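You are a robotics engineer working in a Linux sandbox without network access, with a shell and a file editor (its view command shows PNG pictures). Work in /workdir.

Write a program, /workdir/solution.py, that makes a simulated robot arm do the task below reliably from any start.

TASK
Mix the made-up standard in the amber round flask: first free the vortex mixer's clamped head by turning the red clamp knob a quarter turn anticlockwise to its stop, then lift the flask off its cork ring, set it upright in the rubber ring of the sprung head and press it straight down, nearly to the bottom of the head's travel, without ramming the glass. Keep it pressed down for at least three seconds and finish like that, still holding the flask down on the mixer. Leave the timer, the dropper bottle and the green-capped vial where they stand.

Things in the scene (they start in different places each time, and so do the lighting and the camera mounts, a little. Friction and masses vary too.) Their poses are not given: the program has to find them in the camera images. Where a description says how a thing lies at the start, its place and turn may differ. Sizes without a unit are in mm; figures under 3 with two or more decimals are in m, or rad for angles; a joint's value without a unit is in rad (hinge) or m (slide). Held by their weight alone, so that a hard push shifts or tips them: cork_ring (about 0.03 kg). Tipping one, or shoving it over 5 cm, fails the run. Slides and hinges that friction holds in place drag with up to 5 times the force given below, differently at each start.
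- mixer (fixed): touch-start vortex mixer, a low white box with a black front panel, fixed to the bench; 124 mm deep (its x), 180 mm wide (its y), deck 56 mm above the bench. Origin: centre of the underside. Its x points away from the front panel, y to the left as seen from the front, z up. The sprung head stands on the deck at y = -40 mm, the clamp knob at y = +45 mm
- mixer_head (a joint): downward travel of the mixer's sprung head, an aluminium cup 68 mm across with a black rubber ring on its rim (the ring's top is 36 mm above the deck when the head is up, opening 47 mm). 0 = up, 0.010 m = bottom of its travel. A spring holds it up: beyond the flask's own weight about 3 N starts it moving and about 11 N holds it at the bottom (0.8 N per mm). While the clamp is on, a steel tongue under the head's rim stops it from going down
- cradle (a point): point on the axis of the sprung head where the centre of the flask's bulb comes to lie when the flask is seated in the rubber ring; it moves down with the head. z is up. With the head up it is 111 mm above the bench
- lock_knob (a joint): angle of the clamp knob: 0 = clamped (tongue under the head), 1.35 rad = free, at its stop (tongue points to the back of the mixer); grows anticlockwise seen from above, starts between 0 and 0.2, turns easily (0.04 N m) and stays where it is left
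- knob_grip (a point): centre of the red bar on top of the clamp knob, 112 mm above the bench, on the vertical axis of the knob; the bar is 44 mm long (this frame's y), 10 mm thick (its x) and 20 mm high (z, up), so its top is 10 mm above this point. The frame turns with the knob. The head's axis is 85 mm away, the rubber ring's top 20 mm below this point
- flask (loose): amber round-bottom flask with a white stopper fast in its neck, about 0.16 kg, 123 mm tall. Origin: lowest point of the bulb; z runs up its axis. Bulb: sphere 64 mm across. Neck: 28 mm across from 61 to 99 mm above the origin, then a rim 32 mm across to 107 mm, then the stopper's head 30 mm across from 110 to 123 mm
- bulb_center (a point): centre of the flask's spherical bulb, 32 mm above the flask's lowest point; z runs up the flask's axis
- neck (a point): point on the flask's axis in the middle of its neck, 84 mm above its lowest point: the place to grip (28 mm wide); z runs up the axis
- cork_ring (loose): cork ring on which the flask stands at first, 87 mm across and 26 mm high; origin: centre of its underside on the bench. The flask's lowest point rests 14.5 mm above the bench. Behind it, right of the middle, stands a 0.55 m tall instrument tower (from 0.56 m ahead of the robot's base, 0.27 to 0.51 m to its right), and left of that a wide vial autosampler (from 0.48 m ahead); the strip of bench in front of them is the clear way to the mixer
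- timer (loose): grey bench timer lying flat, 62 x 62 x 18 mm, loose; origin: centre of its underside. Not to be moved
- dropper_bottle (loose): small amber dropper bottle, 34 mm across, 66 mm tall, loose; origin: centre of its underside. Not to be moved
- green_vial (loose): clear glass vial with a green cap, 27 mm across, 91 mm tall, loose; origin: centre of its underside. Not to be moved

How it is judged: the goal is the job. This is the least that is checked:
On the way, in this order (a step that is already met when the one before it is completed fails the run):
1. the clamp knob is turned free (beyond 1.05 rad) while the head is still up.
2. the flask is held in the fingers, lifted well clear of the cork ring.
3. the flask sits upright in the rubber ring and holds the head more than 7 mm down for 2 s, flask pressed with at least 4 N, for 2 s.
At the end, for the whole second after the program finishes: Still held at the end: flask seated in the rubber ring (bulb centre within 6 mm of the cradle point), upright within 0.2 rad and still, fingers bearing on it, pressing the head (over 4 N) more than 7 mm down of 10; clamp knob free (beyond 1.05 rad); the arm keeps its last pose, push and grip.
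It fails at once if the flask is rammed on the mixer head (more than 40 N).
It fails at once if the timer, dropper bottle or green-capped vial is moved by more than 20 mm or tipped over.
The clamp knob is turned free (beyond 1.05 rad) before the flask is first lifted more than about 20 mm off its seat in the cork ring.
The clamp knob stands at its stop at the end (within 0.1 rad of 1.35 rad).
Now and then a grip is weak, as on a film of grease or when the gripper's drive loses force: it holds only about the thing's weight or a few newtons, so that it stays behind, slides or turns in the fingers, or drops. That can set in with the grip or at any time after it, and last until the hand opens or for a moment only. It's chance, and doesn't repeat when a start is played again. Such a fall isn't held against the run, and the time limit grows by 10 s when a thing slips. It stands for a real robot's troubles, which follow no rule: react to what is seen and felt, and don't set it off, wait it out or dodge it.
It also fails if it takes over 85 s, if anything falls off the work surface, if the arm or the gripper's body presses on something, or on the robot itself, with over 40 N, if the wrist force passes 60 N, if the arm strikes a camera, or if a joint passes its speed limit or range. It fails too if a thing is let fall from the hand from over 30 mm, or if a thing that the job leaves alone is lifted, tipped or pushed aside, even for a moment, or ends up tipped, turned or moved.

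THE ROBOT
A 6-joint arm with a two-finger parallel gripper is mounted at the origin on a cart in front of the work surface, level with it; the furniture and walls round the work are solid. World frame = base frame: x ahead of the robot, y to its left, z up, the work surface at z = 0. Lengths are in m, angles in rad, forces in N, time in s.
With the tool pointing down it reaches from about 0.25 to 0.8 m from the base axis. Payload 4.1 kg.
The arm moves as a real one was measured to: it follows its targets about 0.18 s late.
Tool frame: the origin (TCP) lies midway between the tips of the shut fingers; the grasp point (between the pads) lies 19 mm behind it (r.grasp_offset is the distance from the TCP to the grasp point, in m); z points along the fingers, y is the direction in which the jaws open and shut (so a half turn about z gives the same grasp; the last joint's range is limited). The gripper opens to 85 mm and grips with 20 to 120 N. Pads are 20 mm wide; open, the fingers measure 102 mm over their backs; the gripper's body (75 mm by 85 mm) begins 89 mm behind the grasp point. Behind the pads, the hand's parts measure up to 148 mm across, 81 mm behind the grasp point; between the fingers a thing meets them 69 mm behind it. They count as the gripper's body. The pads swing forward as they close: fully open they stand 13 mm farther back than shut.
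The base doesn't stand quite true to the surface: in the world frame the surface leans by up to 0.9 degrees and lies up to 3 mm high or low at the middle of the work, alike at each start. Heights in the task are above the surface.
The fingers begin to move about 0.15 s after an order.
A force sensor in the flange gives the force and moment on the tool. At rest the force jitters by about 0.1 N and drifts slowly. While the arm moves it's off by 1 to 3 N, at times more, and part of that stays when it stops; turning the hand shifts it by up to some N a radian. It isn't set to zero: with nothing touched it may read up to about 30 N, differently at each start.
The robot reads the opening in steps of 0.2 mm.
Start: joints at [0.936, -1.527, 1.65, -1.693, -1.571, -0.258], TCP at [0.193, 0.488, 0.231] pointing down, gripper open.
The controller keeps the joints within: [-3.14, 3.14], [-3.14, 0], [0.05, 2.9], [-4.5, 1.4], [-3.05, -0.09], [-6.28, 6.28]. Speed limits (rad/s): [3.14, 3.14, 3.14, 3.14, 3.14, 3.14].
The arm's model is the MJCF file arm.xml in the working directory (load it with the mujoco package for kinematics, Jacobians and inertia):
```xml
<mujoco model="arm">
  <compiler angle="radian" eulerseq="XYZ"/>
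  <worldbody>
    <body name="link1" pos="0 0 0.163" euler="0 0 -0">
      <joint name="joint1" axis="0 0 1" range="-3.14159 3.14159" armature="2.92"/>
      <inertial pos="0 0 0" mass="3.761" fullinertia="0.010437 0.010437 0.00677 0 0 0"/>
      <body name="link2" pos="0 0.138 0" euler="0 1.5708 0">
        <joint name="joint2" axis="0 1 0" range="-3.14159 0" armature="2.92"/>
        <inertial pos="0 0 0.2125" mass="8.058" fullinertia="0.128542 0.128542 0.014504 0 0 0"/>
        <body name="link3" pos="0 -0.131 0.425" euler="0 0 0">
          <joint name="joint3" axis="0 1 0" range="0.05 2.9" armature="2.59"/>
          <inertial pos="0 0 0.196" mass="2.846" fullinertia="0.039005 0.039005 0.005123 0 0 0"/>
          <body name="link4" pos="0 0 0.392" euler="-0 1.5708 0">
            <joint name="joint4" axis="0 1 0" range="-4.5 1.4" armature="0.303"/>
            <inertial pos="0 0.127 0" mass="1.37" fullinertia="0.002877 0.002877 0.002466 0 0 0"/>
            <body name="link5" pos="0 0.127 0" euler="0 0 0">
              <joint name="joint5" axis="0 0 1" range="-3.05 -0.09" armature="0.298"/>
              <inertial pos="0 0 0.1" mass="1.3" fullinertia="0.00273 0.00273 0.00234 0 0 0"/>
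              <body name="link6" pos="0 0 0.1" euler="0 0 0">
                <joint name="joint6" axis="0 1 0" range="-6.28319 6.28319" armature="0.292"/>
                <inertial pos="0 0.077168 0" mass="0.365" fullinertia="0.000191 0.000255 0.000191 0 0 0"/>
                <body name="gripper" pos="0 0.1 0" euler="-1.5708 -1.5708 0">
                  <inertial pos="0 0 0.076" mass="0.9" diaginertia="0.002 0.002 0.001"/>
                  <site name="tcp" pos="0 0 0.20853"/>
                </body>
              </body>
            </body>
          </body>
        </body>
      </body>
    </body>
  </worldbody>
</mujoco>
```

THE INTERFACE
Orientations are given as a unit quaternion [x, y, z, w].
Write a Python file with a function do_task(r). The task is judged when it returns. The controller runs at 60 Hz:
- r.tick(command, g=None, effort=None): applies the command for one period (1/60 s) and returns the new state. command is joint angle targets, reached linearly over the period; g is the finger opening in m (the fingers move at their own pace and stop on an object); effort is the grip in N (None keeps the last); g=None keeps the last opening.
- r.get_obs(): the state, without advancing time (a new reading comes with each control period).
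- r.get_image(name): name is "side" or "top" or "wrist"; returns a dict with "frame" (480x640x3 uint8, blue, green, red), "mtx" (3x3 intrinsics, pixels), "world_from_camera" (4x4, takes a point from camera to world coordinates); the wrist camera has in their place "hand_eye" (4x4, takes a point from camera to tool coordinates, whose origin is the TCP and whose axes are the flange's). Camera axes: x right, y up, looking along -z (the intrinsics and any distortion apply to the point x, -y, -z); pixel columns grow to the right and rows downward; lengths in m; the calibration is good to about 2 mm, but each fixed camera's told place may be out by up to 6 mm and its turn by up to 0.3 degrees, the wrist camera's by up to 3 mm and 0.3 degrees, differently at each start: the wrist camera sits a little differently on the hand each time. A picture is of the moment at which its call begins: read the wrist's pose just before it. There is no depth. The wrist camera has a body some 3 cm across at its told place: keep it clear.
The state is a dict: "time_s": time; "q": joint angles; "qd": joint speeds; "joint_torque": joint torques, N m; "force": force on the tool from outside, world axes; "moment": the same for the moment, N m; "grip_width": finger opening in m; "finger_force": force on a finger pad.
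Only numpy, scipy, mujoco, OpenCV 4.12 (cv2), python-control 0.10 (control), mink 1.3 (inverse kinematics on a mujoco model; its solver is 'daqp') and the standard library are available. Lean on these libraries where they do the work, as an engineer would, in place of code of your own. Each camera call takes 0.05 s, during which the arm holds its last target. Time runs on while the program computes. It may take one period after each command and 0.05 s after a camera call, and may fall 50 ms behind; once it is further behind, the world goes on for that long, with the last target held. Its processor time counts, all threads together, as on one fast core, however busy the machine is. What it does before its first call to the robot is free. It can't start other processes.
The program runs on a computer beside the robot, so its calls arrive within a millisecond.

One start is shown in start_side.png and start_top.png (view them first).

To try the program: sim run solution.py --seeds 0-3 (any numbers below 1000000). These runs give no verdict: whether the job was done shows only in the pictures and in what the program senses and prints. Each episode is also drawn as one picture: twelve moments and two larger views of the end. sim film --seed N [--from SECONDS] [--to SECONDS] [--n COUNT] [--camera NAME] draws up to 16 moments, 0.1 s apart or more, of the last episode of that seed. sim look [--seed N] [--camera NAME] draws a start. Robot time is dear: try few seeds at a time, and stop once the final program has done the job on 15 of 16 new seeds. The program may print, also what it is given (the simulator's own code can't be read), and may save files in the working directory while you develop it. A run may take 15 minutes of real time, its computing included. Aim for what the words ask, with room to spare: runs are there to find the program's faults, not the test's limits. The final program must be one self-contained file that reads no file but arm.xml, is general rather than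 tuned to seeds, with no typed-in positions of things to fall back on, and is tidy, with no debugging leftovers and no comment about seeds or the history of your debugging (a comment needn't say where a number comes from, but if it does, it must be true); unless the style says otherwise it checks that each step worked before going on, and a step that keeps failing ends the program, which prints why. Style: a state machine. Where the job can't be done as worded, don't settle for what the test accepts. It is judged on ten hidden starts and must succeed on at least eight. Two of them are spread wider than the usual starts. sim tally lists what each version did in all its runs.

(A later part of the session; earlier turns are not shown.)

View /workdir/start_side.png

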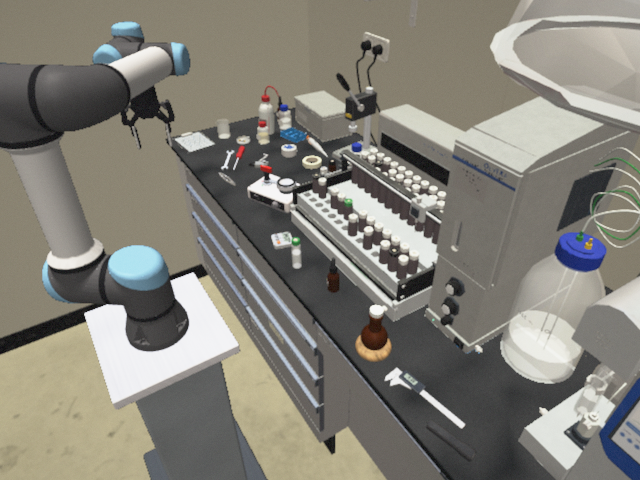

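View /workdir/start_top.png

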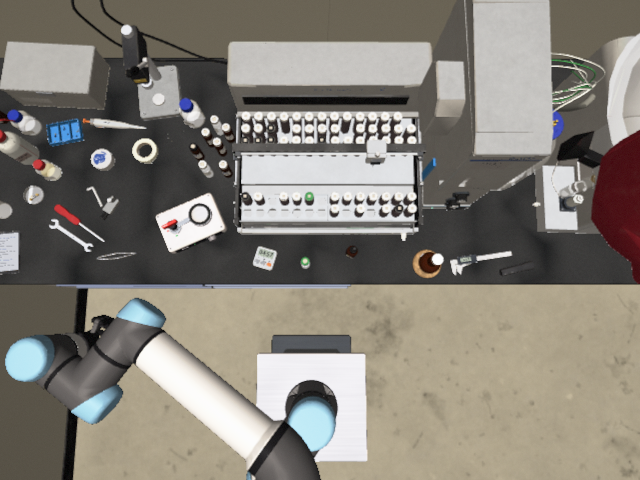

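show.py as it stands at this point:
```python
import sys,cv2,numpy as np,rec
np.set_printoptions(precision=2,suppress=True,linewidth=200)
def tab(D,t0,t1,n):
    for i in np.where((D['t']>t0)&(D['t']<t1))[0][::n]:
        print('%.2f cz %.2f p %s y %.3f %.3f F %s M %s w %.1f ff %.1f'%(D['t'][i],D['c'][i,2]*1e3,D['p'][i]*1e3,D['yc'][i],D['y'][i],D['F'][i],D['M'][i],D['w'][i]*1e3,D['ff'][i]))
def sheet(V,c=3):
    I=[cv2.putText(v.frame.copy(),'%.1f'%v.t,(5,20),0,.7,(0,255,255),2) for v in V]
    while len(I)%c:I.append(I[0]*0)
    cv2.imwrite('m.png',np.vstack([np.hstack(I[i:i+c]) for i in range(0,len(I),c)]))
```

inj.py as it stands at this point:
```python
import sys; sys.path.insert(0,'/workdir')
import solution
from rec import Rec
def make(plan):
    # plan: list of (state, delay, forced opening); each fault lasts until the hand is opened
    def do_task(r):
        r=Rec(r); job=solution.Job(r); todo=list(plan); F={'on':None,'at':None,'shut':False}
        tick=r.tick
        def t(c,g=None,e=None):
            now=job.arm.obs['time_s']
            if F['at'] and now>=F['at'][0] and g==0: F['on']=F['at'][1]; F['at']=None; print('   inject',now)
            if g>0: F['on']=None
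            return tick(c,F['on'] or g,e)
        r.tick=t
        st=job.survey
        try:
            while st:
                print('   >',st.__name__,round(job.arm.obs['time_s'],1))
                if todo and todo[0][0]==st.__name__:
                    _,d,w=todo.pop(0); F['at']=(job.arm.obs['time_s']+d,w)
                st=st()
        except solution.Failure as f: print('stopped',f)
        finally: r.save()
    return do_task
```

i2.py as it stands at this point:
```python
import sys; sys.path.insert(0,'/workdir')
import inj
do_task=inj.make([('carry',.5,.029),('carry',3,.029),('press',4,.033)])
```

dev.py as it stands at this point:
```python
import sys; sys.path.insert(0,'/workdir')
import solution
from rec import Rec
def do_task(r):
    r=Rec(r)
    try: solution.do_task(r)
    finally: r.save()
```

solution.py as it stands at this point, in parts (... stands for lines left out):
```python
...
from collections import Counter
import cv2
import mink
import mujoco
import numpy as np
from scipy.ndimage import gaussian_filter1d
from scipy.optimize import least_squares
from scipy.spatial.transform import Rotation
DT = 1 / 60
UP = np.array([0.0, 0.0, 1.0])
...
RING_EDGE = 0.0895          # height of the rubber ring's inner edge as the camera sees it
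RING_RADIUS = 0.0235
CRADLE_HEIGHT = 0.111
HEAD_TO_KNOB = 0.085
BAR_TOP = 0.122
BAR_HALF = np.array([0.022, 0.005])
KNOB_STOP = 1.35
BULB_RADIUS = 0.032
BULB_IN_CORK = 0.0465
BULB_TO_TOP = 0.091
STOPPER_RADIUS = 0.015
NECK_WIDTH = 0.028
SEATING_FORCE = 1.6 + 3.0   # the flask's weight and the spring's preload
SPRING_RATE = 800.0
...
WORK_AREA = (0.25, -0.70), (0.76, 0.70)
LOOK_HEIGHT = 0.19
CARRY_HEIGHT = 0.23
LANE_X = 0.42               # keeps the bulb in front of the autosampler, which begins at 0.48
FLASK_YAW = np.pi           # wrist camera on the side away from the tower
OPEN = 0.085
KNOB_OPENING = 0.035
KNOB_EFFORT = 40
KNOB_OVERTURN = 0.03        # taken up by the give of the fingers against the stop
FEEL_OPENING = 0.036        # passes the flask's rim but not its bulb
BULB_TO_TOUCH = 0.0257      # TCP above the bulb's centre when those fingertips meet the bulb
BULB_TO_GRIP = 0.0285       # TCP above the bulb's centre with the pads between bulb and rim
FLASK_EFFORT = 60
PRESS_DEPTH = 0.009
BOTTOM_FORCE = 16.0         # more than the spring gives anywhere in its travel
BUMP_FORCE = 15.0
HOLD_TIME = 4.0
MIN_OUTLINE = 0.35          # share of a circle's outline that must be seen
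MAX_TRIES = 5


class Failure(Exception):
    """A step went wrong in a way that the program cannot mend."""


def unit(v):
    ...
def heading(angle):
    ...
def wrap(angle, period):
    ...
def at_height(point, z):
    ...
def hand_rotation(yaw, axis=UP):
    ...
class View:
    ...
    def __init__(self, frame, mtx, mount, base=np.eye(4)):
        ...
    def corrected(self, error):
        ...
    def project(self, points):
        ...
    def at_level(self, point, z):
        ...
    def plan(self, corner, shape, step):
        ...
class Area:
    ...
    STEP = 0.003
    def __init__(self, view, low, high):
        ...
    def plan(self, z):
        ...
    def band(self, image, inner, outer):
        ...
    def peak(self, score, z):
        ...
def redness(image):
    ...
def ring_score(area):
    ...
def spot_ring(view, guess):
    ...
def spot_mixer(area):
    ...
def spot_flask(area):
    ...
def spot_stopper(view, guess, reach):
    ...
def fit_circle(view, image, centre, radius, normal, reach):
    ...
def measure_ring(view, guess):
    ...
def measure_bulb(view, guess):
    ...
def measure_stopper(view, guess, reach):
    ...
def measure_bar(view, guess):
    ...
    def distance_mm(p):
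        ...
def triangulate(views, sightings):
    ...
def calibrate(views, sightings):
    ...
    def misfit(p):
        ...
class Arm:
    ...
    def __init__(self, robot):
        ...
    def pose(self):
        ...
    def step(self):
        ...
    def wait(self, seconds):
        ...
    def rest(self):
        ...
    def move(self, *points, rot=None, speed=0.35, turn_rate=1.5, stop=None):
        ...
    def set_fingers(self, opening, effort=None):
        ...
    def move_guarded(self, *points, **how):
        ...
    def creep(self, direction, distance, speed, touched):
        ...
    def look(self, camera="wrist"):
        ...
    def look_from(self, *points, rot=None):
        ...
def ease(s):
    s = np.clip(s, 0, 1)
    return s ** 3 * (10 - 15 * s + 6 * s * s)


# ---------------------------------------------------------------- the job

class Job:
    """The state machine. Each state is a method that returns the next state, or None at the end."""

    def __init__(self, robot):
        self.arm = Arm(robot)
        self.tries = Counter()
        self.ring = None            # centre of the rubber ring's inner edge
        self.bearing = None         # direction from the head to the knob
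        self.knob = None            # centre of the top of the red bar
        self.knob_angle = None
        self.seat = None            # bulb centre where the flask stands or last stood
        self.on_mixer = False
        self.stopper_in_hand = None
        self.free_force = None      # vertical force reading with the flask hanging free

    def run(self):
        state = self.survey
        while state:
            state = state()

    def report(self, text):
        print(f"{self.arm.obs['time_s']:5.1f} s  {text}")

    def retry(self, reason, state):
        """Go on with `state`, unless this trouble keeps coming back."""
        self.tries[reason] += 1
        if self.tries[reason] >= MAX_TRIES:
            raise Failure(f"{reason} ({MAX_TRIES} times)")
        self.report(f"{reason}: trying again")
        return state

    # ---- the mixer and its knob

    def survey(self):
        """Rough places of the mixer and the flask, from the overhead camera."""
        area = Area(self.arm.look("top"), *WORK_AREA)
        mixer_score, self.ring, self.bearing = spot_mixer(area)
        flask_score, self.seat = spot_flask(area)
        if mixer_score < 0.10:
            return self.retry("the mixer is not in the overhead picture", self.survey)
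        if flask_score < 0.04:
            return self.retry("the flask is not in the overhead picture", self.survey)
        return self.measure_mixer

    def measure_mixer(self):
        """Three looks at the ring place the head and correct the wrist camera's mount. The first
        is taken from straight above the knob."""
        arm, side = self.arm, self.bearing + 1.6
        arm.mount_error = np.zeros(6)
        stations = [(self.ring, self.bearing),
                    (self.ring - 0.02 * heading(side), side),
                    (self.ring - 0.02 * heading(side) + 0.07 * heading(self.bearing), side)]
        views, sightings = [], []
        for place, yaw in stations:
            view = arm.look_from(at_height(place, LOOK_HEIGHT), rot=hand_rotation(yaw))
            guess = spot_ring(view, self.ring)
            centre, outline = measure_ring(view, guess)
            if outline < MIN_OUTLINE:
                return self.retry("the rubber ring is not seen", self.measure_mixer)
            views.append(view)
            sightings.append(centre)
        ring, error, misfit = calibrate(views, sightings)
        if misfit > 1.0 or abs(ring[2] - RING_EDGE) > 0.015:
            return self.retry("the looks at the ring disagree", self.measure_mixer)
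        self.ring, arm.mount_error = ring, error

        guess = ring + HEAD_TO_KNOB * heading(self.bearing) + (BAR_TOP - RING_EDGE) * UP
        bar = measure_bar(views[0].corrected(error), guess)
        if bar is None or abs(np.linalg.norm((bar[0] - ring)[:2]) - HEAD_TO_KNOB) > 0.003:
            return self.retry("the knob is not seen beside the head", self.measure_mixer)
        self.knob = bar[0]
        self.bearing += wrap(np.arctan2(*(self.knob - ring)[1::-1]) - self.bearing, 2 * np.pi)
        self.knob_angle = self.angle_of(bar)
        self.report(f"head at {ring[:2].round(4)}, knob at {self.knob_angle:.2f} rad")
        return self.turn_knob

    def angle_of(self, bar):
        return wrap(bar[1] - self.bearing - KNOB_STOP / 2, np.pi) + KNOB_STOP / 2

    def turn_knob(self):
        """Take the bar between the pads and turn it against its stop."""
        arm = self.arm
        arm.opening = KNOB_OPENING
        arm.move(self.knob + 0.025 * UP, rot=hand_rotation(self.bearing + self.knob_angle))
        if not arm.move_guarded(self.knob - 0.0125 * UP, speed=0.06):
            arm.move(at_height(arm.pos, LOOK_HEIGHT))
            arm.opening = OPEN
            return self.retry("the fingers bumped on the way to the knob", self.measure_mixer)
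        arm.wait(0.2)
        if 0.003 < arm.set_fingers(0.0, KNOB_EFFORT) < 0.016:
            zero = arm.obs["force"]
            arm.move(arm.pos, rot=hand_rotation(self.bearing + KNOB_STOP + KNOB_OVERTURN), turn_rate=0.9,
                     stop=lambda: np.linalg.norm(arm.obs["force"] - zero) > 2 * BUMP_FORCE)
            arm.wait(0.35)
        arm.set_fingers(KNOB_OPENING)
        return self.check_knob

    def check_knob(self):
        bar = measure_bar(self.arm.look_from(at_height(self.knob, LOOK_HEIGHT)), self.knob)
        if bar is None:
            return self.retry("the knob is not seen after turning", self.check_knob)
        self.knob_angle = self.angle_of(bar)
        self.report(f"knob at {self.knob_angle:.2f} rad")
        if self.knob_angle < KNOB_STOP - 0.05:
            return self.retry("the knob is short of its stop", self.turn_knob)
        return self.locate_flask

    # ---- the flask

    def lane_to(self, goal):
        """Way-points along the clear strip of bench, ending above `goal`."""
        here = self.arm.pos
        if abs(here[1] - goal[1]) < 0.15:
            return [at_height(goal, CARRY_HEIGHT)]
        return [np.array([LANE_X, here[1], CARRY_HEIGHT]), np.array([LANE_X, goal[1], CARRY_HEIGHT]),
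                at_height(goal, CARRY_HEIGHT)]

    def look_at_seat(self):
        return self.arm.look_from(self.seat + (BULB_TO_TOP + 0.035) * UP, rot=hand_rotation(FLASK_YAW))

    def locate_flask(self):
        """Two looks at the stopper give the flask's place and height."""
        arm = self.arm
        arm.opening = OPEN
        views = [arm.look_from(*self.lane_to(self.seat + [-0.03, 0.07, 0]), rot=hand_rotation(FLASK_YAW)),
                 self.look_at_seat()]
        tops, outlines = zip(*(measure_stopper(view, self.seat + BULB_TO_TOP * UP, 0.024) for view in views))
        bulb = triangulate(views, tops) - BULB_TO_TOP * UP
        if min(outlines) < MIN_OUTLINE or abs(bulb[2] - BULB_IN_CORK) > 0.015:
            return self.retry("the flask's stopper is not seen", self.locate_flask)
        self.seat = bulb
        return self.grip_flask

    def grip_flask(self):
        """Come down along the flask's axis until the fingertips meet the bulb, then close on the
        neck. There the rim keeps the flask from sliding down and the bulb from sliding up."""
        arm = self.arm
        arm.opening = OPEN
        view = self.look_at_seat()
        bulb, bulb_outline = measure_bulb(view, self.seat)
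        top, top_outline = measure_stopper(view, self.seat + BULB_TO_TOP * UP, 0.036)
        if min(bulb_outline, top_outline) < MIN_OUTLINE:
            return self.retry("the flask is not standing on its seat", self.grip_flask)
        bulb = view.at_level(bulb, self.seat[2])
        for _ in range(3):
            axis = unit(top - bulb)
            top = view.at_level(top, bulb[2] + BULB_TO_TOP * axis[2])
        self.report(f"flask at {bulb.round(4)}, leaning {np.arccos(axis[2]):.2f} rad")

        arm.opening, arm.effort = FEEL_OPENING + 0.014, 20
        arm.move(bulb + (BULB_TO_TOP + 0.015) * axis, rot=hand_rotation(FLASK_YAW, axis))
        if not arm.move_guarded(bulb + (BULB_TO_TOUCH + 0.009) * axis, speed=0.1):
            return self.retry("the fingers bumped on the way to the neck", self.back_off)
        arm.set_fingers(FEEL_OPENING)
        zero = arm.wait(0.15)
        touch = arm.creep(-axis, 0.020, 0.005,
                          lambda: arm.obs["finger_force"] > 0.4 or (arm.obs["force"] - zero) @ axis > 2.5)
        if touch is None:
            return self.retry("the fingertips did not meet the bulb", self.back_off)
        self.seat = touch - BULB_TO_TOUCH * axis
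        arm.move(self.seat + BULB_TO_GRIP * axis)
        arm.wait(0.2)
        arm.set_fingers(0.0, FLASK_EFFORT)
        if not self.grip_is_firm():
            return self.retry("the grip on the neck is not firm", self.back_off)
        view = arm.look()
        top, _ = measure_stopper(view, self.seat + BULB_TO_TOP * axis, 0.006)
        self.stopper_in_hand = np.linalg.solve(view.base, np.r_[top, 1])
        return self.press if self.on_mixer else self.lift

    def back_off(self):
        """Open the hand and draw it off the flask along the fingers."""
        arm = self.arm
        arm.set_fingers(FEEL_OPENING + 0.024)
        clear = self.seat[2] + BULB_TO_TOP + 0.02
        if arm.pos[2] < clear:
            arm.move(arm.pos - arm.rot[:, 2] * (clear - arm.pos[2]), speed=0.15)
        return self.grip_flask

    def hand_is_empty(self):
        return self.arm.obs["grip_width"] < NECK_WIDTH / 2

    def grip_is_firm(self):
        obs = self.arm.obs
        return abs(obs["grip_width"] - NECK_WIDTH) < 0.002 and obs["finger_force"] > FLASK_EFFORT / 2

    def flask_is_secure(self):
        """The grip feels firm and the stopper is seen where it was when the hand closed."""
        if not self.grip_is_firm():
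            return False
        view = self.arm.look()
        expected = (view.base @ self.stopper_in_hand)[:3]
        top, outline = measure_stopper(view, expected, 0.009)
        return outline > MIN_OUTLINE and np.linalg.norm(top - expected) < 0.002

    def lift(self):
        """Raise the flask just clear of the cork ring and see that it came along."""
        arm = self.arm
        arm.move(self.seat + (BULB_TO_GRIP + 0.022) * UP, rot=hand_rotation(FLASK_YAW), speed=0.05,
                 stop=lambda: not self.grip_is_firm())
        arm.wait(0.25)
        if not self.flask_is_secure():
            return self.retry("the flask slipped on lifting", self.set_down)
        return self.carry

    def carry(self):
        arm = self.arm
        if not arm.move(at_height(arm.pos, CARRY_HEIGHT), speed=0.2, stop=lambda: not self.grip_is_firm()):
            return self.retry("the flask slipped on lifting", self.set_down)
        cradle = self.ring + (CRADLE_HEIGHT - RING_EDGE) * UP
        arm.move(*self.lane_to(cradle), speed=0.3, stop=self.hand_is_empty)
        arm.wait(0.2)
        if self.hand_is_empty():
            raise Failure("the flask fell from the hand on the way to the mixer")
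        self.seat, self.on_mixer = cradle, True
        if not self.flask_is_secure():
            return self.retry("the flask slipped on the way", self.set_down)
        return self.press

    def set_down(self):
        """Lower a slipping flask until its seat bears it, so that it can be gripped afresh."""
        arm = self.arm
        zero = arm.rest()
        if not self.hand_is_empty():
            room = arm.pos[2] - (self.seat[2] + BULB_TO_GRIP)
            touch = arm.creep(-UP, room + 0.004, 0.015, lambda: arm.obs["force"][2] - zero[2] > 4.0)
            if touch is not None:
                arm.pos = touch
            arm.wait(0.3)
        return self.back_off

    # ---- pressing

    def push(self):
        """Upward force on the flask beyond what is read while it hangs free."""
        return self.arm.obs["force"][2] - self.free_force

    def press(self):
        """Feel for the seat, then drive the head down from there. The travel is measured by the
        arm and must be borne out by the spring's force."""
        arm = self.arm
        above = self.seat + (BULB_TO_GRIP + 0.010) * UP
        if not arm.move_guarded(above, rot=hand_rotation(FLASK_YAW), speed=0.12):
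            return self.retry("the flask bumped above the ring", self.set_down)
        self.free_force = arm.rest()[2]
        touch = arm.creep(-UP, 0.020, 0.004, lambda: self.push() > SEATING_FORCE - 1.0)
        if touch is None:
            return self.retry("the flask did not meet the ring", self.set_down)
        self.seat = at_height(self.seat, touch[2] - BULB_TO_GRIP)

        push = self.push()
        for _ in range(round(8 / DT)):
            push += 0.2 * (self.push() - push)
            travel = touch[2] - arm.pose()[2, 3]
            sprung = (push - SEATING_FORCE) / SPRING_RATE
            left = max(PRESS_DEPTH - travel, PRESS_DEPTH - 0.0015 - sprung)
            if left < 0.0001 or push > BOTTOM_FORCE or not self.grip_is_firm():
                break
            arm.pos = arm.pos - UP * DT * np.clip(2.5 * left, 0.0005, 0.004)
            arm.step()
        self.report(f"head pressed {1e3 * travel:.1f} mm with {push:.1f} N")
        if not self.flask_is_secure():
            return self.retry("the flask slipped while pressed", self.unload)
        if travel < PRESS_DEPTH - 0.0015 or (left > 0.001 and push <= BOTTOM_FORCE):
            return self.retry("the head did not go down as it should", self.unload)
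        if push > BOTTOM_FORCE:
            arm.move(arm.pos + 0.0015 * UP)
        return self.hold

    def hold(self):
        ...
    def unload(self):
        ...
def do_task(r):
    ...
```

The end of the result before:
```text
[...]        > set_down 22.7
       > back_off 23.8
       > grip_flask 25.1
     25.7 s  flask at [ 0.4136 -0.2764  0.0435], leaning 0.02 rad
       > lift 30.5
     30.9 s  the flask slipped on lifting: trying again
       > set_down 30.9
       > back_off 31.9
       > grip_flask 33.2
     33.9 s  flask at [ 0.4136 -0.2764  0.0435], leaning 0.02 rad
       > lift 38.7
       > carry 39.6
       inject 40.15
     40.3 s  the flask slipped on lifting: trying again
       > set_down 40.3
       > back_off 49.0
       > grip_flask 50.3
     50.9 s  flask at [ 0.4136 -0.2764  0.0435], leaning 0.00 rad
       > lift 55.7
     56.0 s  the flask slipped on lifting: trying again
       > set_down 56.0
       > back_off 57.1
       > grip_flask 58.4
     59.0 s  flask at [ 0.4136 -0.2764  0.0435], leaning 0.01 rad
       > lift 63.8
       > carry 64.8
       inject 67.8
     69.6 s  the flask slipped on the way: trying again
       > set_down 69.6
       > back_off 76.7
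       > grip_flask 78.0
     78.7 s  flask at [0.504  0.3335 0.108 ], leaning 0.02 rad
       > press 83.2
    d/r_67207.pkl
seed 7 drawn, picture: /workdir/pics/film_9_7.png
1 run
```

```bash
cd /workdir; python - <<'E'
from show import *
D,V=rec.load('d/r_67207.pkl')
tab(D,20.6,23.6,4);print();tab(D,29.6,31.2,4);print();tab(D,37.8,39.6,4);print();tab(D,54.9,56.3,4)
E
```

```text
20.62 cz 73.10 p [ 412.8  -276.52   73.98] y 3.142 3.142 F [  0.78 -15.54   2.18] M [-0.37  0.04  0.15] w 36.0 ff 0.0
20.68 cz 72.76 p [ 412.8  -276.52   73.65] y 3.142 3.142 F [  0.51 -15.33   2.6 ] M [-0.37  0.04  0.15] w 36.0 ff 0.0
20.75 cz 72.43 p [ 412.81 -276.52   73.32] y 3.142 3.142 F [  0.66 -15.25   2.7 ] M [-0.39  0.06  0.15] w 36.0 ff 0.0
20.82 cz 72.10 p [ 412.81 -276.52   72.97] y 3.142 3.142 F [  0.6  -14.99   2.69] M [-0.37  0.04  0.15] w 36.0 ff 0.0
20.88 cz 71.76 p [ 412.82 -276.52   72.64] y 3.142 3.142 F [  0.59 -15.11   2.5 ] M [-0.36  0.05  0.16] w 36.0 ff 0.0
20.95 cz 71.43 p [ 412.83 -276.52   72.31] y 3.142 3.142 F [  0.85 -15.07   2.36] M [-0.37  0.05  0.14] w 36.0 ff 0.0
21.02 cz 71.10 p [ 412.83 -276.51   71.98] y 3.142 3.142 F [  0.57 -14.68   2.04] M [-0.36  0.05  0.15] w 36.0 ff 0.0
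21.08 cz 70.76 p [ 412.84 -276.52   71.65] y 3.142 3.142 F [  0.36 -15.1    2.04] M [-0.36  0.05  0.15] w 36.0 ff 0.0
21.15 cz 70.43 p [ 412.84 -276.52   71.31] y 3.142 3.142 F [  0.26 -15.87   2.22] M [-0.38  0.07  0.15] w 36.0 ff 0.0
21.22 cz 70.10 p [ 412.85 -276.51   70.98] y 3.142 3.142 F [  0.32 -15.66   2.54] M [-0.39  0.05  0.16] w 36.0 ff 0.0
21.28 cz 69.76 p [ 412.85 -276.51   70.64] y 3.142 3.142 F [  0.39 -15.69   2.29] M [-0.38  0.06  0.16] w 36.0 ff 0.0
21.35 cz 69.43 p [ 412.86 -276.51   70.31] y 3.142 3.142 F [  0.22 -15.25   2.19] M [-0.38  0.06  0.15] w 36.0 ff 0.0
21.42 cz 69.10 p [ 412.87 -276.51   69.98] y 3.142 3.142 F [  0.57 -15.46   2.57] M [-0.39  0.05  0.16] w 36.0 ff 0.0
21.48 cz 68.77 p [ 412.87 -276.51   69.64] y 3.142 3.142 F [  0.35 -14.86   2.42] M [-0.38  0.05  0.16] w 36.0 ff 0.0
21.55 cz 68.43 p [ 412.88 -276.51   69.31] y 3.142 3.142 F [  0.54 -15.04   2.46] M [-0.38  0.05  0.14] w 36.0 ff 0.1
21.62 cz 68.37 p [ 412.91 -276.56   69.04] y 3.142 3.142 F [  0.32 -15.27   3.77] M [-0.35  0.09  0.15] w 36.0 ff 0.8
21.68 cz 69.85 p [ 412.97 -276.62   68.87] y 3.142 3.142 F [  0.27 -14.65   6.06] M [-0.25  0.15  0.15] w 36.0 ff 1.5
21.75 cz 71.66 p [ 412.94 -276.58   69.05] y 3.142 3.142 F [  0.55 -14.98   3.39] M [-0.31  0.08  0.15] w 36.0 ff 0.7
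21.82 cz 71.97 p [ 412.86 -276.52   69.76] y 3.142 3.142 F [  1.07 -15.47   1.43] M [-0.37  0.03  0.15] w 36.0 ff 0.0
21.88 cz 71.97 p [ 412.86 -276.54   70.69] y 3.142 3.142 F [  1.38 -15.18   1.73] M [-0.37  0.01  0.15] w 36.0 ff 0.0
21.95 cz 71.97 p [ 412.87 -276.56   71.31] y 3.142 3.142 F [  1.16 -14.99   1.31] M [-0.37  0.02  0.16] w 36.0 ff 0.0
22.02 cz 71.97 p [ 412.86 -276.56   71.64] y 3.142 3.142 F [  0.97 -14.99   1.62] M [-0.36  0.02  0.15] w 36.0 ff 0.0
22.08 cz 71.97 p [ 412.86 -276.55   71.81] y 3.142 3.142 F [  1.19 -15.31   1.56] M [-0.36  0.02  0.16] w 36.0 ff 0.0
22.15 cz 71.97 p [ 412.85 -276.55   71.89] y 3.142 3.142 F [  1.27 -15.23   1.14] M [-0.36  0.02  0.16] w 36.0 ff 0.0
22.22 cz 71.97 p [ 412.88 -276.56   71.96] y 3.142 3.142 F [  0.87 -14.36   7.97] M [-0.18  0.03  0.16] w 28.3 ff 57.7
22.28 cz 71.97 p [ 412.95 -276.6    72.1 ] y 3.142 3.142 F [  0.99 -14.89   3.49] M [-0.19  0.05  0.16] w 28.1 ff 58.8
22.35 cz 71.97 p [ 412.94 -276.59   72.1 ] y 3.142 3.142 F [  1.   -14.73   3.66] M [-0.22  0.03  0.15] w 28.1 ff 58.8
22.47 cz 71.97 p [ 412.89 -276.59   72.06] y 3.142 3.142 F [  1.18 -15.33   0.51] M [-0.43  0.03  0.15] w 28.8 ff 24.6
22.53 cz 71.97 p [ 412.83 -276.53   71.96] y 3.142 3.142 F [  1.14 -15.38   1.01] M [-0.4   0.02  0.16] w 29.7 ff 7.5
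22.60 cz 71.97 p [ 412.84 -276.54   71.96] y 3.142 3.142 F [  0.98 -15.4    1.19] M [-0.4   0.01  0.15] w 29.7 ff 6.9
22.67 cz 71.97 p [ 412.84 -276.53   71.95] y 3.142 3.142 F [  1.3  -15.23   0.99] M [-0.4   0.02  0.16] w 29.7 ff 6.8
22.73 cz 71.97 p [ 412.84 -276.54   71.96] y 3.142 3.142 F [  1.16 -15.31   1.39] M [-0.4   0.01  0.15] w 29.7 ff 6.8
22.80 cz 71.97 p [ 412.83 -276.54   71.95] y 3.142 3.142 F [  1.51 -15.48   1.34] M [-0.39  0.02  0.15] w 29.7 ff 6.8
22.87 cz 71.97 p [ 412.83 -276.54   71.95] y 3.142 3.142 F [  1.11 -15.22   1.23] M [-0.4   0.01  0.16] w 29.7 ff 6.8
22.93 cz 71.97 p [ 412.84 -276.54   71.96] y 3.142 3.142 F [  1.29 -15.46   1.32] M [-0.4   0.01  0.16] w 29.7 ff 6.8
23.00 cz 71.97 p [ 412.83 -276.54   71.95] y 3.142 3.142 F [  0.91 -15.49   1.13] M [-0.4   0.01  0.15] w 29.7 ff 6.8
23.07 cz 71.97 p [ 412.84 -276.54   71.96] y 3.142 3.142 F [  1.33 -15.25   1.35] M [-0.39  0.02  0.15] w 29.7 ff 6.8
23.13 cz 71.97 p [ 412.83 -276.54   71.95] y 3.142 3.142 F [  1.14 -15.17   1.28] M [-0.4   0.01  0.15] w 29.7 ff 6.8
23.20 cz 71.97 p [ 412.84 -276.53   71.95] y 3.142 3.142 F [  1.29 -15.19   1.11] M [-0.39  0.01  0.16] w 29.7 ff 6.8
23.27 cz 71.97 p [ 412.83 -276.54   71.95] y 3.142 3.142 F [  1.45 -15.2    1.2 ] M [-0.4   0.02  0.16] w 29.7 ff 6.8
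23.33 cz 70.97 p [ 412.84 -276.54   71.95] y 3.142 3.142 F [  1.36 -15.49   1.06] M [-0.39  0.    0.15] w 29.7 ff 6.8
23.40 cz 69.97 p [ 412.89 -276.59   71.76] y 3.142 3.142 F [  0.63 -15.17   2.18] M [-0.38  0.04  0.14] w 29.7 ff 6.9
23.47 cz 68.97 p [ 412.95 -276.67   71.31] y 3.142 3.142 F [ -0.12 -14.58   5.46] M [-0.29  0.07  0.15] w 29.7 ff 7.2
23.53 cz 71.31 p [ 413.11 -276.79   70.91] y 3.142 3.142 F [ -0.19 -13.75   9.3 ] M [-0.01  0.15  0.16] w 29.9 ff 7.1

29.62 cz 68.75 p [ 413.18 -276.54   69.63] y 3.142 3.142 F [  0.78 -14.81   2.07] M [-0.37  0.03  0.14] w 36.0 ff 0.0
29.68 cz 68.42 p [ 413.2  -276.54   69.31] y 3.142 3.142 F [  0.1  -14.75   2.28] M [-0.37  0.06  0.15] w 36.0 ff 0.2
29.75 cz 68.36 p [ 413.24 -276.6    69.04] y 3.142 3.142 F [  0.07 -14.94   3.9 ] M [-0.35  0.1   0.14] w 36.0 ff 0.9
29.82 cz 69.84 p [ 413.3  -276.67   68.88] y 3.142 3.142 F [ -0.03 -14.64   6.09] M [-0.28  0.17  0.15] w 36.0 ff 1.6
29.88 cz 71.65 p [ 413.26 -276.63   69.05] y 3.142 3.142 F [  0.35 -15.02   3.22] M [-0.32  0.11  0.16] w 36.0 ff 0.7
29.95 cz 71.96 p [ 413.17 -276.56   69.76] y 3.142 3.142 F [  0.59 -14.89   2.27] M [-0.36  0.04  0.16] w 36.0 ff 0.0
30.02 cz 71.96 p [ 413.18 -276.58   70.68] y 3.142 3.142 F [  0.54 -14.98   1.86] M [-0.38  0.04  0.15] w 36.0 ff 0.0
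30.08 cz 71.96 p [ 413.18 -276.6    71.3 ] y 3.142 3.142 F [  0.58 -15.     1.86] M [-0.37  0.03  0.14] w 36.0 ff 0.0
30.15 cz 71.96 p [ 413.19 -276.6    71.65] y 3.142 3.142 F [  0.1  -14.78   1.97] M [-0.38  0.04  0.15] w 36.0 ff 0.0
30.22 cz 71.96 p [ 413.18 -276.59   71.8 ] y 3.142 3.142 F [  0.14 -14.93   1.82] M [-0.36  0.05  0.14] w 36.0 ff 0.0
30.28 cz 71.96 p [ 413.18 -276.59   71.89] y 3.142 3.142 F [  0.08 -14.58   2.13] M [-0.36  0.05  0.14] w 36.0 ff 0.0
30.35 cz 71.96 p [ 413.2  -276.61   71.96] y 3.142 3.142 F [ -0.24 -15.09   7.59] M [-0.31  0.06  0.15] w 28.3 ff 57.7
30.42 cz 71.96 p [ 413.26 -276.67   72.09] y 3.142 3.142 F [  0.27 -14.89   3.72] M [-0.32  0.06  0.15] w 28.1 ff 58.8
30.48 cz 71.96 p [ 413.25 -276.67   72.1 ] y 3.142 3.142 F [  0.18 -14.73   3.97] M [-0.32  0.06  0.15] w 28.1 ff 58.8
30.60 cz 71.97 p [ 413.24 -276.66   72.08] y 3.142 3.142 F [  0.14 -14.98   2.07] M [-0.41  0.03  0.14] w 28.3 ff 45.7
30.67 cz 71.99 p [ 413.16 -276.57   71.96] y 3.142 3.142 F [ -0.04 -14.7    1.6 ] M [-0.4   0.04  0.14] w 29.5 ff 8.1
30.73 cz 71.99 p [ 413.16 -276.57   71.96] y 3.142 3.142 F [ -0.14 -14.52   1.59] M [-0.4   0.04  0.14] w 29.7 ff 6.5
30.80 cz 71.99 p [ 413.15 -276.57   71.96] y 3.142 3.142 F [ -0.01 -14.7    1.45] M [-0.39  0.03  0.15] w 29.7 ff 6.4
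30.87 cz 71.99 p [ 413.16 -276.57   71.96] y 3.142 3.142 F [  0.04 -14.77   1.14] M [-0.38  0.03  0.15] w 29.7 ff 6.4
30.93 cz 71.99 p [ 413.15 -276.56   71.96] y 3.142 3.142 F [ -0.02 -14.64   1.32] M [-0.39  0.04  0.14] w 29.7 ff 6.4
31.00 cz 71.99 p [ 413.16 -276.56   71.96] y 3.142 3.142 F [ -0.11 -14.93   1.3 ] M [-0.39  0.04  0.14] w 29.7 ff 6.4
31.07 cz 71.99 p [ 413.16 -276.57   71.96] y 3.142 3.142 F [  0.18 -14.42   1.34] M [-0.4   0.03  0.14] w 29.7 ff 6.4
31.13 cz 71.99 p [ 413.15 -276.57   71.96] y 3.142 3.142 F [  0.49 -14.61   1.43] M [-0.39  0.04  0.14] w 29.7 ff 6.4

37.82 cz 68.49 p [ 413.22 -276.61   69.37] y 3.141 3.141 F [  1.21 -15.16   1.96] M [-0.37  0.03  0.16] w 36.0 ff 0.1
37.88 cz 68.26 p [ 413.27 -276.64   69.1 ] y 3.141 3.141 F [  1.1  -15.55   3.49] M [-0.38  0.06  0.16] w 36.0 ff 0.7
37.95 cz 69.33 p [ 413.32 -276.72   68.9 ] y 3.141 3.141 F [  0.48 -14.66   4.92] M [-0.3   0.14  0.16] w 36.0 ff 1.5
38.02 cz 71.32 p [ 413.32 -276.71   68.96] y 3.141 3.141 F [  0.75 -15.07   4.57] M [-0.3   0.12  0.16] w 36.0 ff 1.1
38.08 cz 71.96 p [ 413.23 -276.64   69.54] y 3.141 3.141 F [  0.36 -14.68   1.52] M [-0.37  0.03  0.14] w 36.0 ff 0.0
38.15 cz 71.96 p [ 413.22 -276.64   70.47] y 3.141 3.141 F [  0.74 -14.54   1.96] M [-0.37  0.04  0.14] w 36.0 ff 0.0
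38.22 cz 71.96 p [ 413.23 -276.67   71.18] y 3.141 3.141 F [  0.61 -14.83   2.12] M [-0.37  0.04  0.14] w 36.0 ff 0.0
38.28 cz 71.96 p [ 413.23 -276.67   71.57] y 3.141 3.141 F [  0.81 -14.88   1.89] M [-0.38  0.04  0.14] w 36.0 ff 0.0
38.35 cz 71.96 p [ 413.22 -276.66   71.77] y 3.141 3.141 F [  0.7  -14.96   2.1 ] M [-0.37  0.04  0.15] w 36.0 ff 0.0
38.42 cz 71.96 p [ 413.22 -276.67   71.87] y 3.141 3.141 F [  0.1  -14.97   1.51] M [-0.38  0.04  0.15] w 36.0 ff 0.0
38.48 cz 71.96 p [ 413.21 -276.66   71.92] y 3.141 3.141 F [  0.51 -15.18   1.85] M [-0.38  0.05  0.15] w 30.2 ff 0.6
38.55 cz 71.96 p [ 413.31 -276.73   72.08] y 3.141 3.141 F [  0.43 -15.06   3.46] M [-0.29  0.07  0.15] w 28.1 ff 58.8
38.62 cz 71.96 p [ 413.29 -276.73   72.09] y 3.141 3.141 F [  0.44 -14.91   3.33] M [-0.31  0.05  0.16] w 28.1 ff 58.8
38.68 cz 71.96 p [ 413.29 -276.72   72.09] y 3.141 3.141 F [  0.19 -14.98   3.64] M [-0.3   0.05  0.14] w 28.1 ff 58.8
38.80 cz 72.15 p [ 413.29 -276.72   72.1 ] y 3.141 3.141 F [  0.93 -15.12   3.35] M [-0.31  0.04  0.15] w 28.1 ff 58.8
38.87 cz 73.23 p [ 413.28 -276.72   72.13] y 3.141 3.141 F [  0.49 -15.05   2.76] M [-0.34  0.04  0.15] w 28.1 ff 58.8
38.93 cz 75.55 p [ 413.2  -276.61   72.33] y 3.142 3.142 F [  0.61 -15.32  -0.23] M [-0.42  0.04  0.15] w 28.1 ff 59.0
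39.00 cz 78.95 p [ 413.12 -276.5    73.11] y 3.142 3.141 F [  0.79 -15.27  -0.33] M [-0.38  0.04  0.15] w 28.1 ff 59.0
39.07 cz 82.96 p [ 413.13 -276.47   74.88] y 3.142 3.141 F [  1.45 -15.2   -0.95] M [-0.38  0.02  0.15] w 28.1 ff 59.0
39.13 cz 86.98 p [ 413.2  -276.47   77.57] y 3.142 3.141 F [  0.86 -14.31  -0.15] M [-0.38  0.02  0.16] w 28.1 ff 59.0
39.20 cz 90.38 p [ 413.3  -276.47   80.91] y 3.142 3.141 F [  0.23 -15.41   0.17] M [-0.39  0.04  0.16] w 28.1 ff 59.0
39.27 cz 92.69 p [ 413.41 -276.47   84.46] y 3.142 3.142 F [  0.4  -15.19  -0.75] M [-0.37  0.01  0.16] w 28.1 ff 59.0
39.33 cz 93.78 p [ 413.52 -276.47   87.73] y 3.142 3.142 F [  0.25 -15.41  -0.26] M [-0.37  0.    0.15] w 28.1 ff 59.1
39.40 cz 93.96 p [ 413.6  -276.45   90.29] y 3.142 3.142 F [  0.79 -15.06   0.43] M [-0.37  0.    0.16] w 28.1 ff 59.1
39.47 cz 93.96 p [ 413.63 -276.44   91.98] y 3.142 3.142 F [  0.49 -15.12   0.02] M [-0.36  0.    0.15] w 28.1 ff 59.1
39.53 cz 93.96 p [ 413.64 -276.4    92.9 ] y 3.142 3.142 F [  0.68 -15.06  -0.18] M [-0.37  0.    0.15] w 28.1 ff 59.1

54.92 cz 68.44 p [ 413.74 -276.53   69.11] y 3.142 3.142 F [  0.01 -15.24   3.22] M [-0.38  0.05  0.15] w 36.0 ff 0.8
54.98 cz 69.92 p [ 413.79 -276.59   68.94] y 3.142 3.142 F [ -0.22 -15.28   4.47] M [-0.32  0.11  0.17] w 36.0 ff 1.4
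55.05 cz 71.73 p [ 413.75 -276.56   69.11] y 3.142 3.142 F [  0.17 -15.39   2.57] M [-0.35  0.05  0.15] w 36.0 ff 0.7
55.12 cz 72.04 p [ 413.69 -276.47   69.83] y 3.142 3.142 F [  0.7  -15.31   0.72] M [-0.36  0.    0.15] w 36.0 ff 0.0
55.18 cz 72.04 p [ 413.72 -276.5    70.76] y 3.142 3.142 F [  0.75 -15.38   1.13] M [-0.36 -0.    0.16] w 36.0 ff 0.0
55.25 cz 72.04 p [ 413.73 -276.51   71.38] y 3.142 3.142 F [  0.95 -15.26   1.35] M [-0.36 -0.    0.16] w 36.0 ff 0.0
55.32 cz 72.04 p [ 413.74 -276.51   71.71] y 3.142 3.142 F [  1.11 -15.29   1.43] M [-0.36 -0.01  0.16] w 36.0 ff 0.0
55.38 cz 72.04 p [ 413.74 -276.52   71.88] y 3.142 3.142 F [  1.03 -15.4    1.34] M [-0.36 -0.    0.17] w 36.0 ff 0.0
55.45 cz 72.04 p [ 413.73 -276.51   71.96] y 3.142 3.142 F [  1.04 -14.77   1.15] M [-0.35 -0.01  0.17] w 36.0 ff 0.0
55.52 cz 72.04 p [ 413.75 -276.53   72.03] y 3.142 3.142 F [  1.38 -14.36   7.48] M [-0.18 -0.01  0.17] w 28.3 ff 57.7
55.58 cz 72.04 p [ 413.82 -276.56   72.16] y 3.142 3.142 F [  1.25 -14.65   3.7 ] M [-0.21 -0.    0.16] w 28.1 ff 58.8
55.65 cz 72.04 p [ 413.82 -276.56   72.17] y 3.142 3.142 F [  1.08 -14.47   3.59] M [-0.22  0.01  0.16] w 28.1 ff 58.8
55.77 cz 72.04 p [ 413.73 -276.52   72.07] y 3.142 3.142 F [  1.16 -15.23   1.25] M [-0.41 -0.02  0.16] w 29.2 ff 14.5
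55.83 cz 72.04 p [ 413.72 -276.51   72.03] y 3.142 3.142 F [  1.35 -15.45   1.29] M [-0.41 -0.01  0.17] w 29.5 ff 10.6
55.90 cz 72.04 p [ 413.72 -276.51   72.03] y 3.142 3.142 F [  1.3  -15.42   1.03] M [-0.41 -0.02  0.16] w 29.5 ff 10.4
55.97 cz 72.04 p [ 413.71 -276.5    72.03] y 3.142 3.142 F [  1.15 -15.16   1.21] M [-0.41 -0.02  0.17] w 29.5 ff 10.4
56.03 cz 72.04 p [ 413.72 -276.51   72.03] y 3.142 3.142 F [  1.05 -15.21   0.99] M [-0.4  -0.02  0.16] w 29.5 ff 10.4
56.10 cz 72.04 p [ 413.72 -276.51   72.03] y 3.142 3.142 F [  1.12 -15.35   1.23] M [-0.41 -0.02  0.16] w 29.5 ff 10.4
56.17 cz 72.04 p [ 413.72 -276.51   72.03] y 3.142 3.142 F [  1.16 -15.23   0.83] M [-0.41 -0.02  0.16] w 29.5 ff 10.4
56.23 cz 72.04 p [ 413.72 -276.51   72.03] y 3.142 3.142 F [  1.16 -15.34   1.18] M [-0.41 -0.03  0.16] w 29.5 ff 10.4
```

```bash
cd /workdir; python - <<'E'
s=open('solution.py').read()
def rep(a,b):
    global s
    assert s.count(a)==1,a
    s=s.replace(a,b)
i=s.index('        self.seat = bulb\n        return self.grip_flask');j=s.index('    def lift(')
s=s[:i]+'''        self.seat = bulb
        return self.approach_flask

    def flask_in(self, view):
        """Bulb centre and axis of the flask standing on its seat, or None."""
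        bulb, bulb_outline = measure_bulb(view, self.seat)
        top, top_outline = measure_stopper(view, self.seat + BULB_TO_TOP * UP, 0.036)
        if min(bulb_outline, top_outline) < MIN_OUTLINE:
            return None
        bulb = view.at_level(bulb, self.seat[2])
        for _ in range(3):
            top = view.at_level(top, bulb[2] + BULB_TO_TOP * unit(top - bulb)[2])
        return bulb, unit(top - bulb)

    def approach_flask(self):
        """Come down along the flask's axis until the fingers stand either side of the neck."""
        arm = self.arm
        arm.opening = OPEN
        flask = self.flask_in(self.look_at_seat())
        if flask is None:
            return self.retry("the flask is not standing on its seat", self.approach_flask)
        self.seat, axis = flask
        self.report(f"flask at {self.seat.round(4)}, leaning {np.arccos(axis[2]):.2f} rad")
        arm.opening = LOOSE_OPENING
        arm.move(self.seat + (BULB_TO_TOP + 0.015) * axis, rot=hand_rotation(FLASK_YAW, axis))
        if not arm.move_guarded(self.seat + (BULB_TO_TOUCH + self.seat_doubt) * axis, speed=0.1):
            return self.retry("the fingers bumped on the way to the neck", self.back_off)
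        return self.grip_flask

    def grip_flask(self):
        """Feel for the bulb with the fingertips, then close on the neck just above it. There the
        rim keeps the flask from sliding down and the bulb keeps it from sliding up."""
        arm, axis = self.arm, -self.arm.rot[:, 2]
        arm.set_fingers(FEEL_OPENING, FEEL_EFFORT)
        zero = arm.wait(0.1)
        touch = arm.creep(-axis, 0.020, 0.007,
                          lambda: arm.obs["finger_force"] > 0.4 or (arm.obs["force"] - zero) @ axis > 2.5)
        if touch is None:
            return self.retry("the fingertips did not meet the bulb", self.back_off)
        self.seat, self.seat_doubt = touch - BULB_TO_TOUCH * axis, DOUBT_FELT
        arm.move(self.seat + BULB_TO_GRIP * axis)
        arm.wait(0.2)
        arm.set_fingers(0.0, FLASK_EFFORT)
        if not self.grip_is_firm():
            return self.retry("the grip on the neck is not firm", self.let_go)
        view = arm.look()
        top, _ = measure_stopper(view, self.seat + BULB_TO_TOP * axis, 0.006)
        self.stopper_in_hand = np.linalg.solve(view.base, np.r_[top, 1])
        return self.press if self.on_mixer else self.lift

    def let_go(self):
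        """Open the hand. If the flask still stands between the fingers, grip it again from here."""
        arm = self.arm
        arm.set_fingers(LOOSE_OPENING)
        flask = self.flask_in(arm.look())
        if flask is None:
            return self.back_off
        bulb, axis = flask
        place = bulb + (BULB_TO_TOUCH + self.seat_doubt) * axis
        if axis @ -arm.rot[:, 2] < np.cos(0.1) or np.linalg.norm((place - arm.pos)[:2]) > 0.005:
            return self.back_off
        self.seat = bulb
        arm.move(place, rot=hand_rotation(FLASK_YAW, axis), speed=0.1)
        return self.grip_flask

    def back_off(self):
        """Draw the open hand off the flask along the fingers."""
        arm = self.arm
        arm.set_fingers(LOOSE_OPENING)
        rise = self.seat[2] + BULB_TO_TOP + 0.02 - arm.pos[2]
        if rise > 0:
            arm.move(arm.pos - rise * arm.rot[:, 2], speed=0.15)
        return self.approach_flask

    def hand_is_empty(self):
        return self.arm.obs["grip_width"] < NECK_WIDTH / 2

    def grip_is_firm(self):
        obs = self.arm.obs
        return abs(obs["grip_width"] - NECK_WIDTH) < 0.002 and obs["finger_force"] > FLASK_EFFORT / 2

    def stopper_shift(self):
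        """How far the stopper seems to have moved in the hand since the hand closed."""
        view = self.arm.look()
        expected = (view.base @ self.stopper_in_hand)[:3]
        top, outline = measure_stopper(view, expected, 0.009)
        return np.linalg.norm(top - expected) if outline > MIN_OUTLINE else np.inf

    def flask_is_secure(self):
        return self.grip_is_firm() and self.stopper_shift() < 0.002

'''+s[j:]
rep("self.seat, self.on_mixer = cradle, True","self.seat, self.seat_doubt, self.on_mixer = cradle, DOUBT_SEEN, True")
i=s.index('        zero = arm.rest()\n        if not self.hand_is_empty');j=s.index('    # ---- pressing')
s=s[:i]+'''        zero = arm.rest()[2]
        if self.hand_is_empty():
            return self.back_off
        seated = self.seat[2] + BULB_TO_GRIP
        if arm.pos[2] > seated + 0.001:
            sag = min(2 * self.stopper_shift(), BULB_TO_TOP - BULB_TO_GRIP)
            near = seated + self.seat_doubt + sag
            if arm.pos[2] > near:
                arm.move(at_height(arm.pos, near), speed=0.1, stop=lambda: arm.obs["force"][2] - zero > 6.0)
            touch = arm.creep(-UP, arm.pos[2] - seated + self.seat_doubt, 0.012,
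                              lambda: arm.obs["force"][2] - zero > 3.5)
            if touch is not None:
                arm.pos = touch
            arm.wait(0.2)
        return self.let_go

'''+s[j:]
rep("(BULB_TO_GRIP + 0.010)","(BULB_TO_GRIP + self.seat_doubt)")
rep("arm.creep(-UP, 0.020, 0.004,","arm.creep(-UP, 0.020, 0.005,")
rep("self.seat = at_height(self.seat, touch[2] - BULB_TO_GRIP)","self.seat, self.seat_doubt = at_height(self.seat, touch[2] - BULB_TO_GRIP), DOUBT_FELT")
rep('''        arm.wait(0.2)
        return self.back_off


def do''','''        arm.wait(0.2)
        return self.let_go


def do''')
rep("        self.on_mixer = False\n","        self.seat_doubt = DOUBT_SEEN\n        self.on_mixer = False\n")
rep("FEEL_OPENING = 0.036 ","LOOSE_OPENING = 0.055\nFEEL_EFFORT = 20\nFEEL_OPENING = 0.036 ")
rep("FLASK_EFFORT = 60\n","FLASK_EFFORT = 60\nDOUBT_SEEN = 0.009          # allowance on a height known from the camera\nDOUBT_FELT = 0.004          # allowance on a height known from touch\n")
rep("MAX_TRIES = 5","MAX_TRIES = 6")
open('solution.py','w').write(s)
E
cat > i2.py <<'E'
import sys; sys.path.insert(0,'/workdir')
import inj
do_task=inj.make([('carry',.5,.029),('carry',3,.029),('press',2.5,.033)])
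E
sim run i2.py --seeds 8;  sim run dev.py --seeds 10-15
```

```text
seed 8: ran (56.92 s)
  peaks (forces smoothed over 0.04 s; joint_speed as a share of its limit): {'wrist_N': 10.77, 'joint_speed': 0.58}
  printed:
       > survey 0.0
       > measure_mixer 0.0
      4.8 s  head at [0.4553 0.3189], knob at 0.17 rad
       > turn_knob 4.8
       > check_knob 10.8
     11.8 s  knob at 1.35 rad
       > locate_flask 11.8
       > approach_flask 16.2
     16.8 s  flask at [ 0.4219 -0.2303  0.0447], leaning 0.01 rad
       > grip_flask 18.2
       > lift 21.3
       > carry 22.2
       inject 22.75
     22.9 s  the flask slipped on lifting: trying again
       > set_down 22.9
       > let_go 25.9
       > grip_flask 26.7
       > lift 28.8
       > carry 29.8
       inject 32.7833
     34.1 s  the flask slipped on the way: trying again
       > set_down 34.1
       > let_go 37.1
       > grip_flask 37.9
       > press 40.6
       inject 43.0833
     43.2 s  head pressed 3.3 mm with 8.3 N
     43.2 s  the flask slipped while pressed: trying again
       > unload 43.2
       > let_go 43.7
       > grip_flask 44.5
       > press 46.7
     51.0 s  head pressed 8.9 mm with 12.5 N
       > hold 51.0
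     55.6 s  done: held down for 4 s, still pressing with 12.6 N
    d/r_41700.pkl
seed 8 drawn, picture: /workdir/pics/film_10_8.png
1 run
seed 10: ran (39.3 s)
  peaks (forces smoothed over 0.04 s; joint_speed as a share of its limit): {'wrist_N': 10.64, 'joint_speed': 0.58}
  printed:
      4.9 s  head at [0.4921 0.3208], knob at 0.10 rad
     12.1 s  knob at 1.35 rad
     17.6 s  flask at [ 0.4296 -0.3373  0.0429], leaning 0.01 rad
     33.4 s  head pressed 8.9 mm with 12.3 N
     38.0 s  done: held down for 4 s, still pressing with 12.5 N
    d/r_55257.pkl
seed 11: ran (40.08 s)
  peaks (forces smoothed over 0.04 s; joint_speed as a share of its limit): {'wrist_N': 10.37, 'joint_speed': 0.58}
  printed:
      5.0 s  head at [0.5384 0.3322], knob at 0.02 rad
     12.4 s  knob at 1.35 rad
     18.2 s  flask at [ 0.4322 -0.3809  0.0415], leaning 0.01 rad
     34.2 s  head pressed 8.9 mm with 12.2 N
     38.7 s  done: held down for 4 s, still pressing with 12.2 N
    d/r_43983.pkl
seed 12: ran (44.02 s)
  peaks (forces smoothed over 0.04 s; joint_speed as a share of its limit): {'wrist_N': 10.1, 'joint_speed': 0.58}
  printed:
      4.9 s  head at [0.5234 0.3573], knob at 0.07 rad
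     12.2 s  knob at 1.35 rad
     17.5 s  flask at [ 0.4226 -0.2432  0.0469], leaning 0.02 rad
     22.7 s  the flask slipped on lifting: trying again
     38.1 s  head pressed 8.9 mm with 12.2 N
     42.7 s  done: held down for 4 s, still pressing with 12.4 N
    d/r_47805.pkl
seed 13: ran (43.13 s)
  peaks (forces smoothed over 0.04 s; joint_speed as a share of its limit): {'wrist_N': 10.06, 'joint_speed': 0.58}
  printed:
      5.0 s  head at [0.5389 0.354 ], knob at 0.01 rad
     12.4 s  knob at 1.35 rad
     17.6 s  flask at [ 0.4083 -0.1988  0.0448], leaning 0.02 rad
     22.4 s  the flask slipped on lifting: trying again
     37.2 s  head pressed 8.9 mm with 11.2 N
     41.8 s  done: held down for 4 s, still pressing with 11.2 N
    d/r_67686.pkl
seed 14: ran (47.12 s)
  peaks (forces smoothed over 0.04 s; joint_speed as a share of its limit): {'wrist_N': 10.76, 'joint_speed': 0.57}
  printed:
      5.2 s  head at [0.581  0.3402], knob at 0.12 rad
     12.3 s  knob at 1.34 rad
     17.8 s  flask at [ 0.4142 -0.2788  0.0458], leaning 0.02 rad
     23.5 s  the flask slipped on lifting: trying again
     41.2 s  head pressed 8.9 mm with 12.6 N
     45.8 s  done: held down for 4 s, still pressing with 12.5 N
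    d/r_42811.pkl
seed 15: ran (49.37 s)
  peaks (forces smoothed over 0.04 s; joint_speed as a share of its limit): {'wrist_N': 10.21, 'joint_speed': 0.58}
  printed:
      5.0 s  head at [0.5393 0.3438], knob at 0.11 rad
     12.2 s  knob at 1.35 rad
     18.2 s  flask at [ 0.511  -0.4022  0.0472], leaning 0.05 rad
     23.2 s  the flask slipped on lifting: trying again
     27.1 s  the flask slipped on lifting: trying again
     43.5 s  head pressed 8.9 mm with 11.7 N
     48.0 s  done: held down for 4 s, still pressing with 11.7 N
    d/r_46836.pkl
seed 10 drawn, picture: /workdir/pics/film_16_10.png
seed 11 drawn, picture: /workdir/pics/film_16_11.png
seed 12 drawn, picture: /workdir/pics/film_16_12.png
seed 13 drawn, picture: /workdir/pics/film_16_13.png
seed 14 drawn, picture: /workdir/pics/film_16_14.png
seed 15 drawn, picture: /workdir/pics/film_16_15.png
6 run
```

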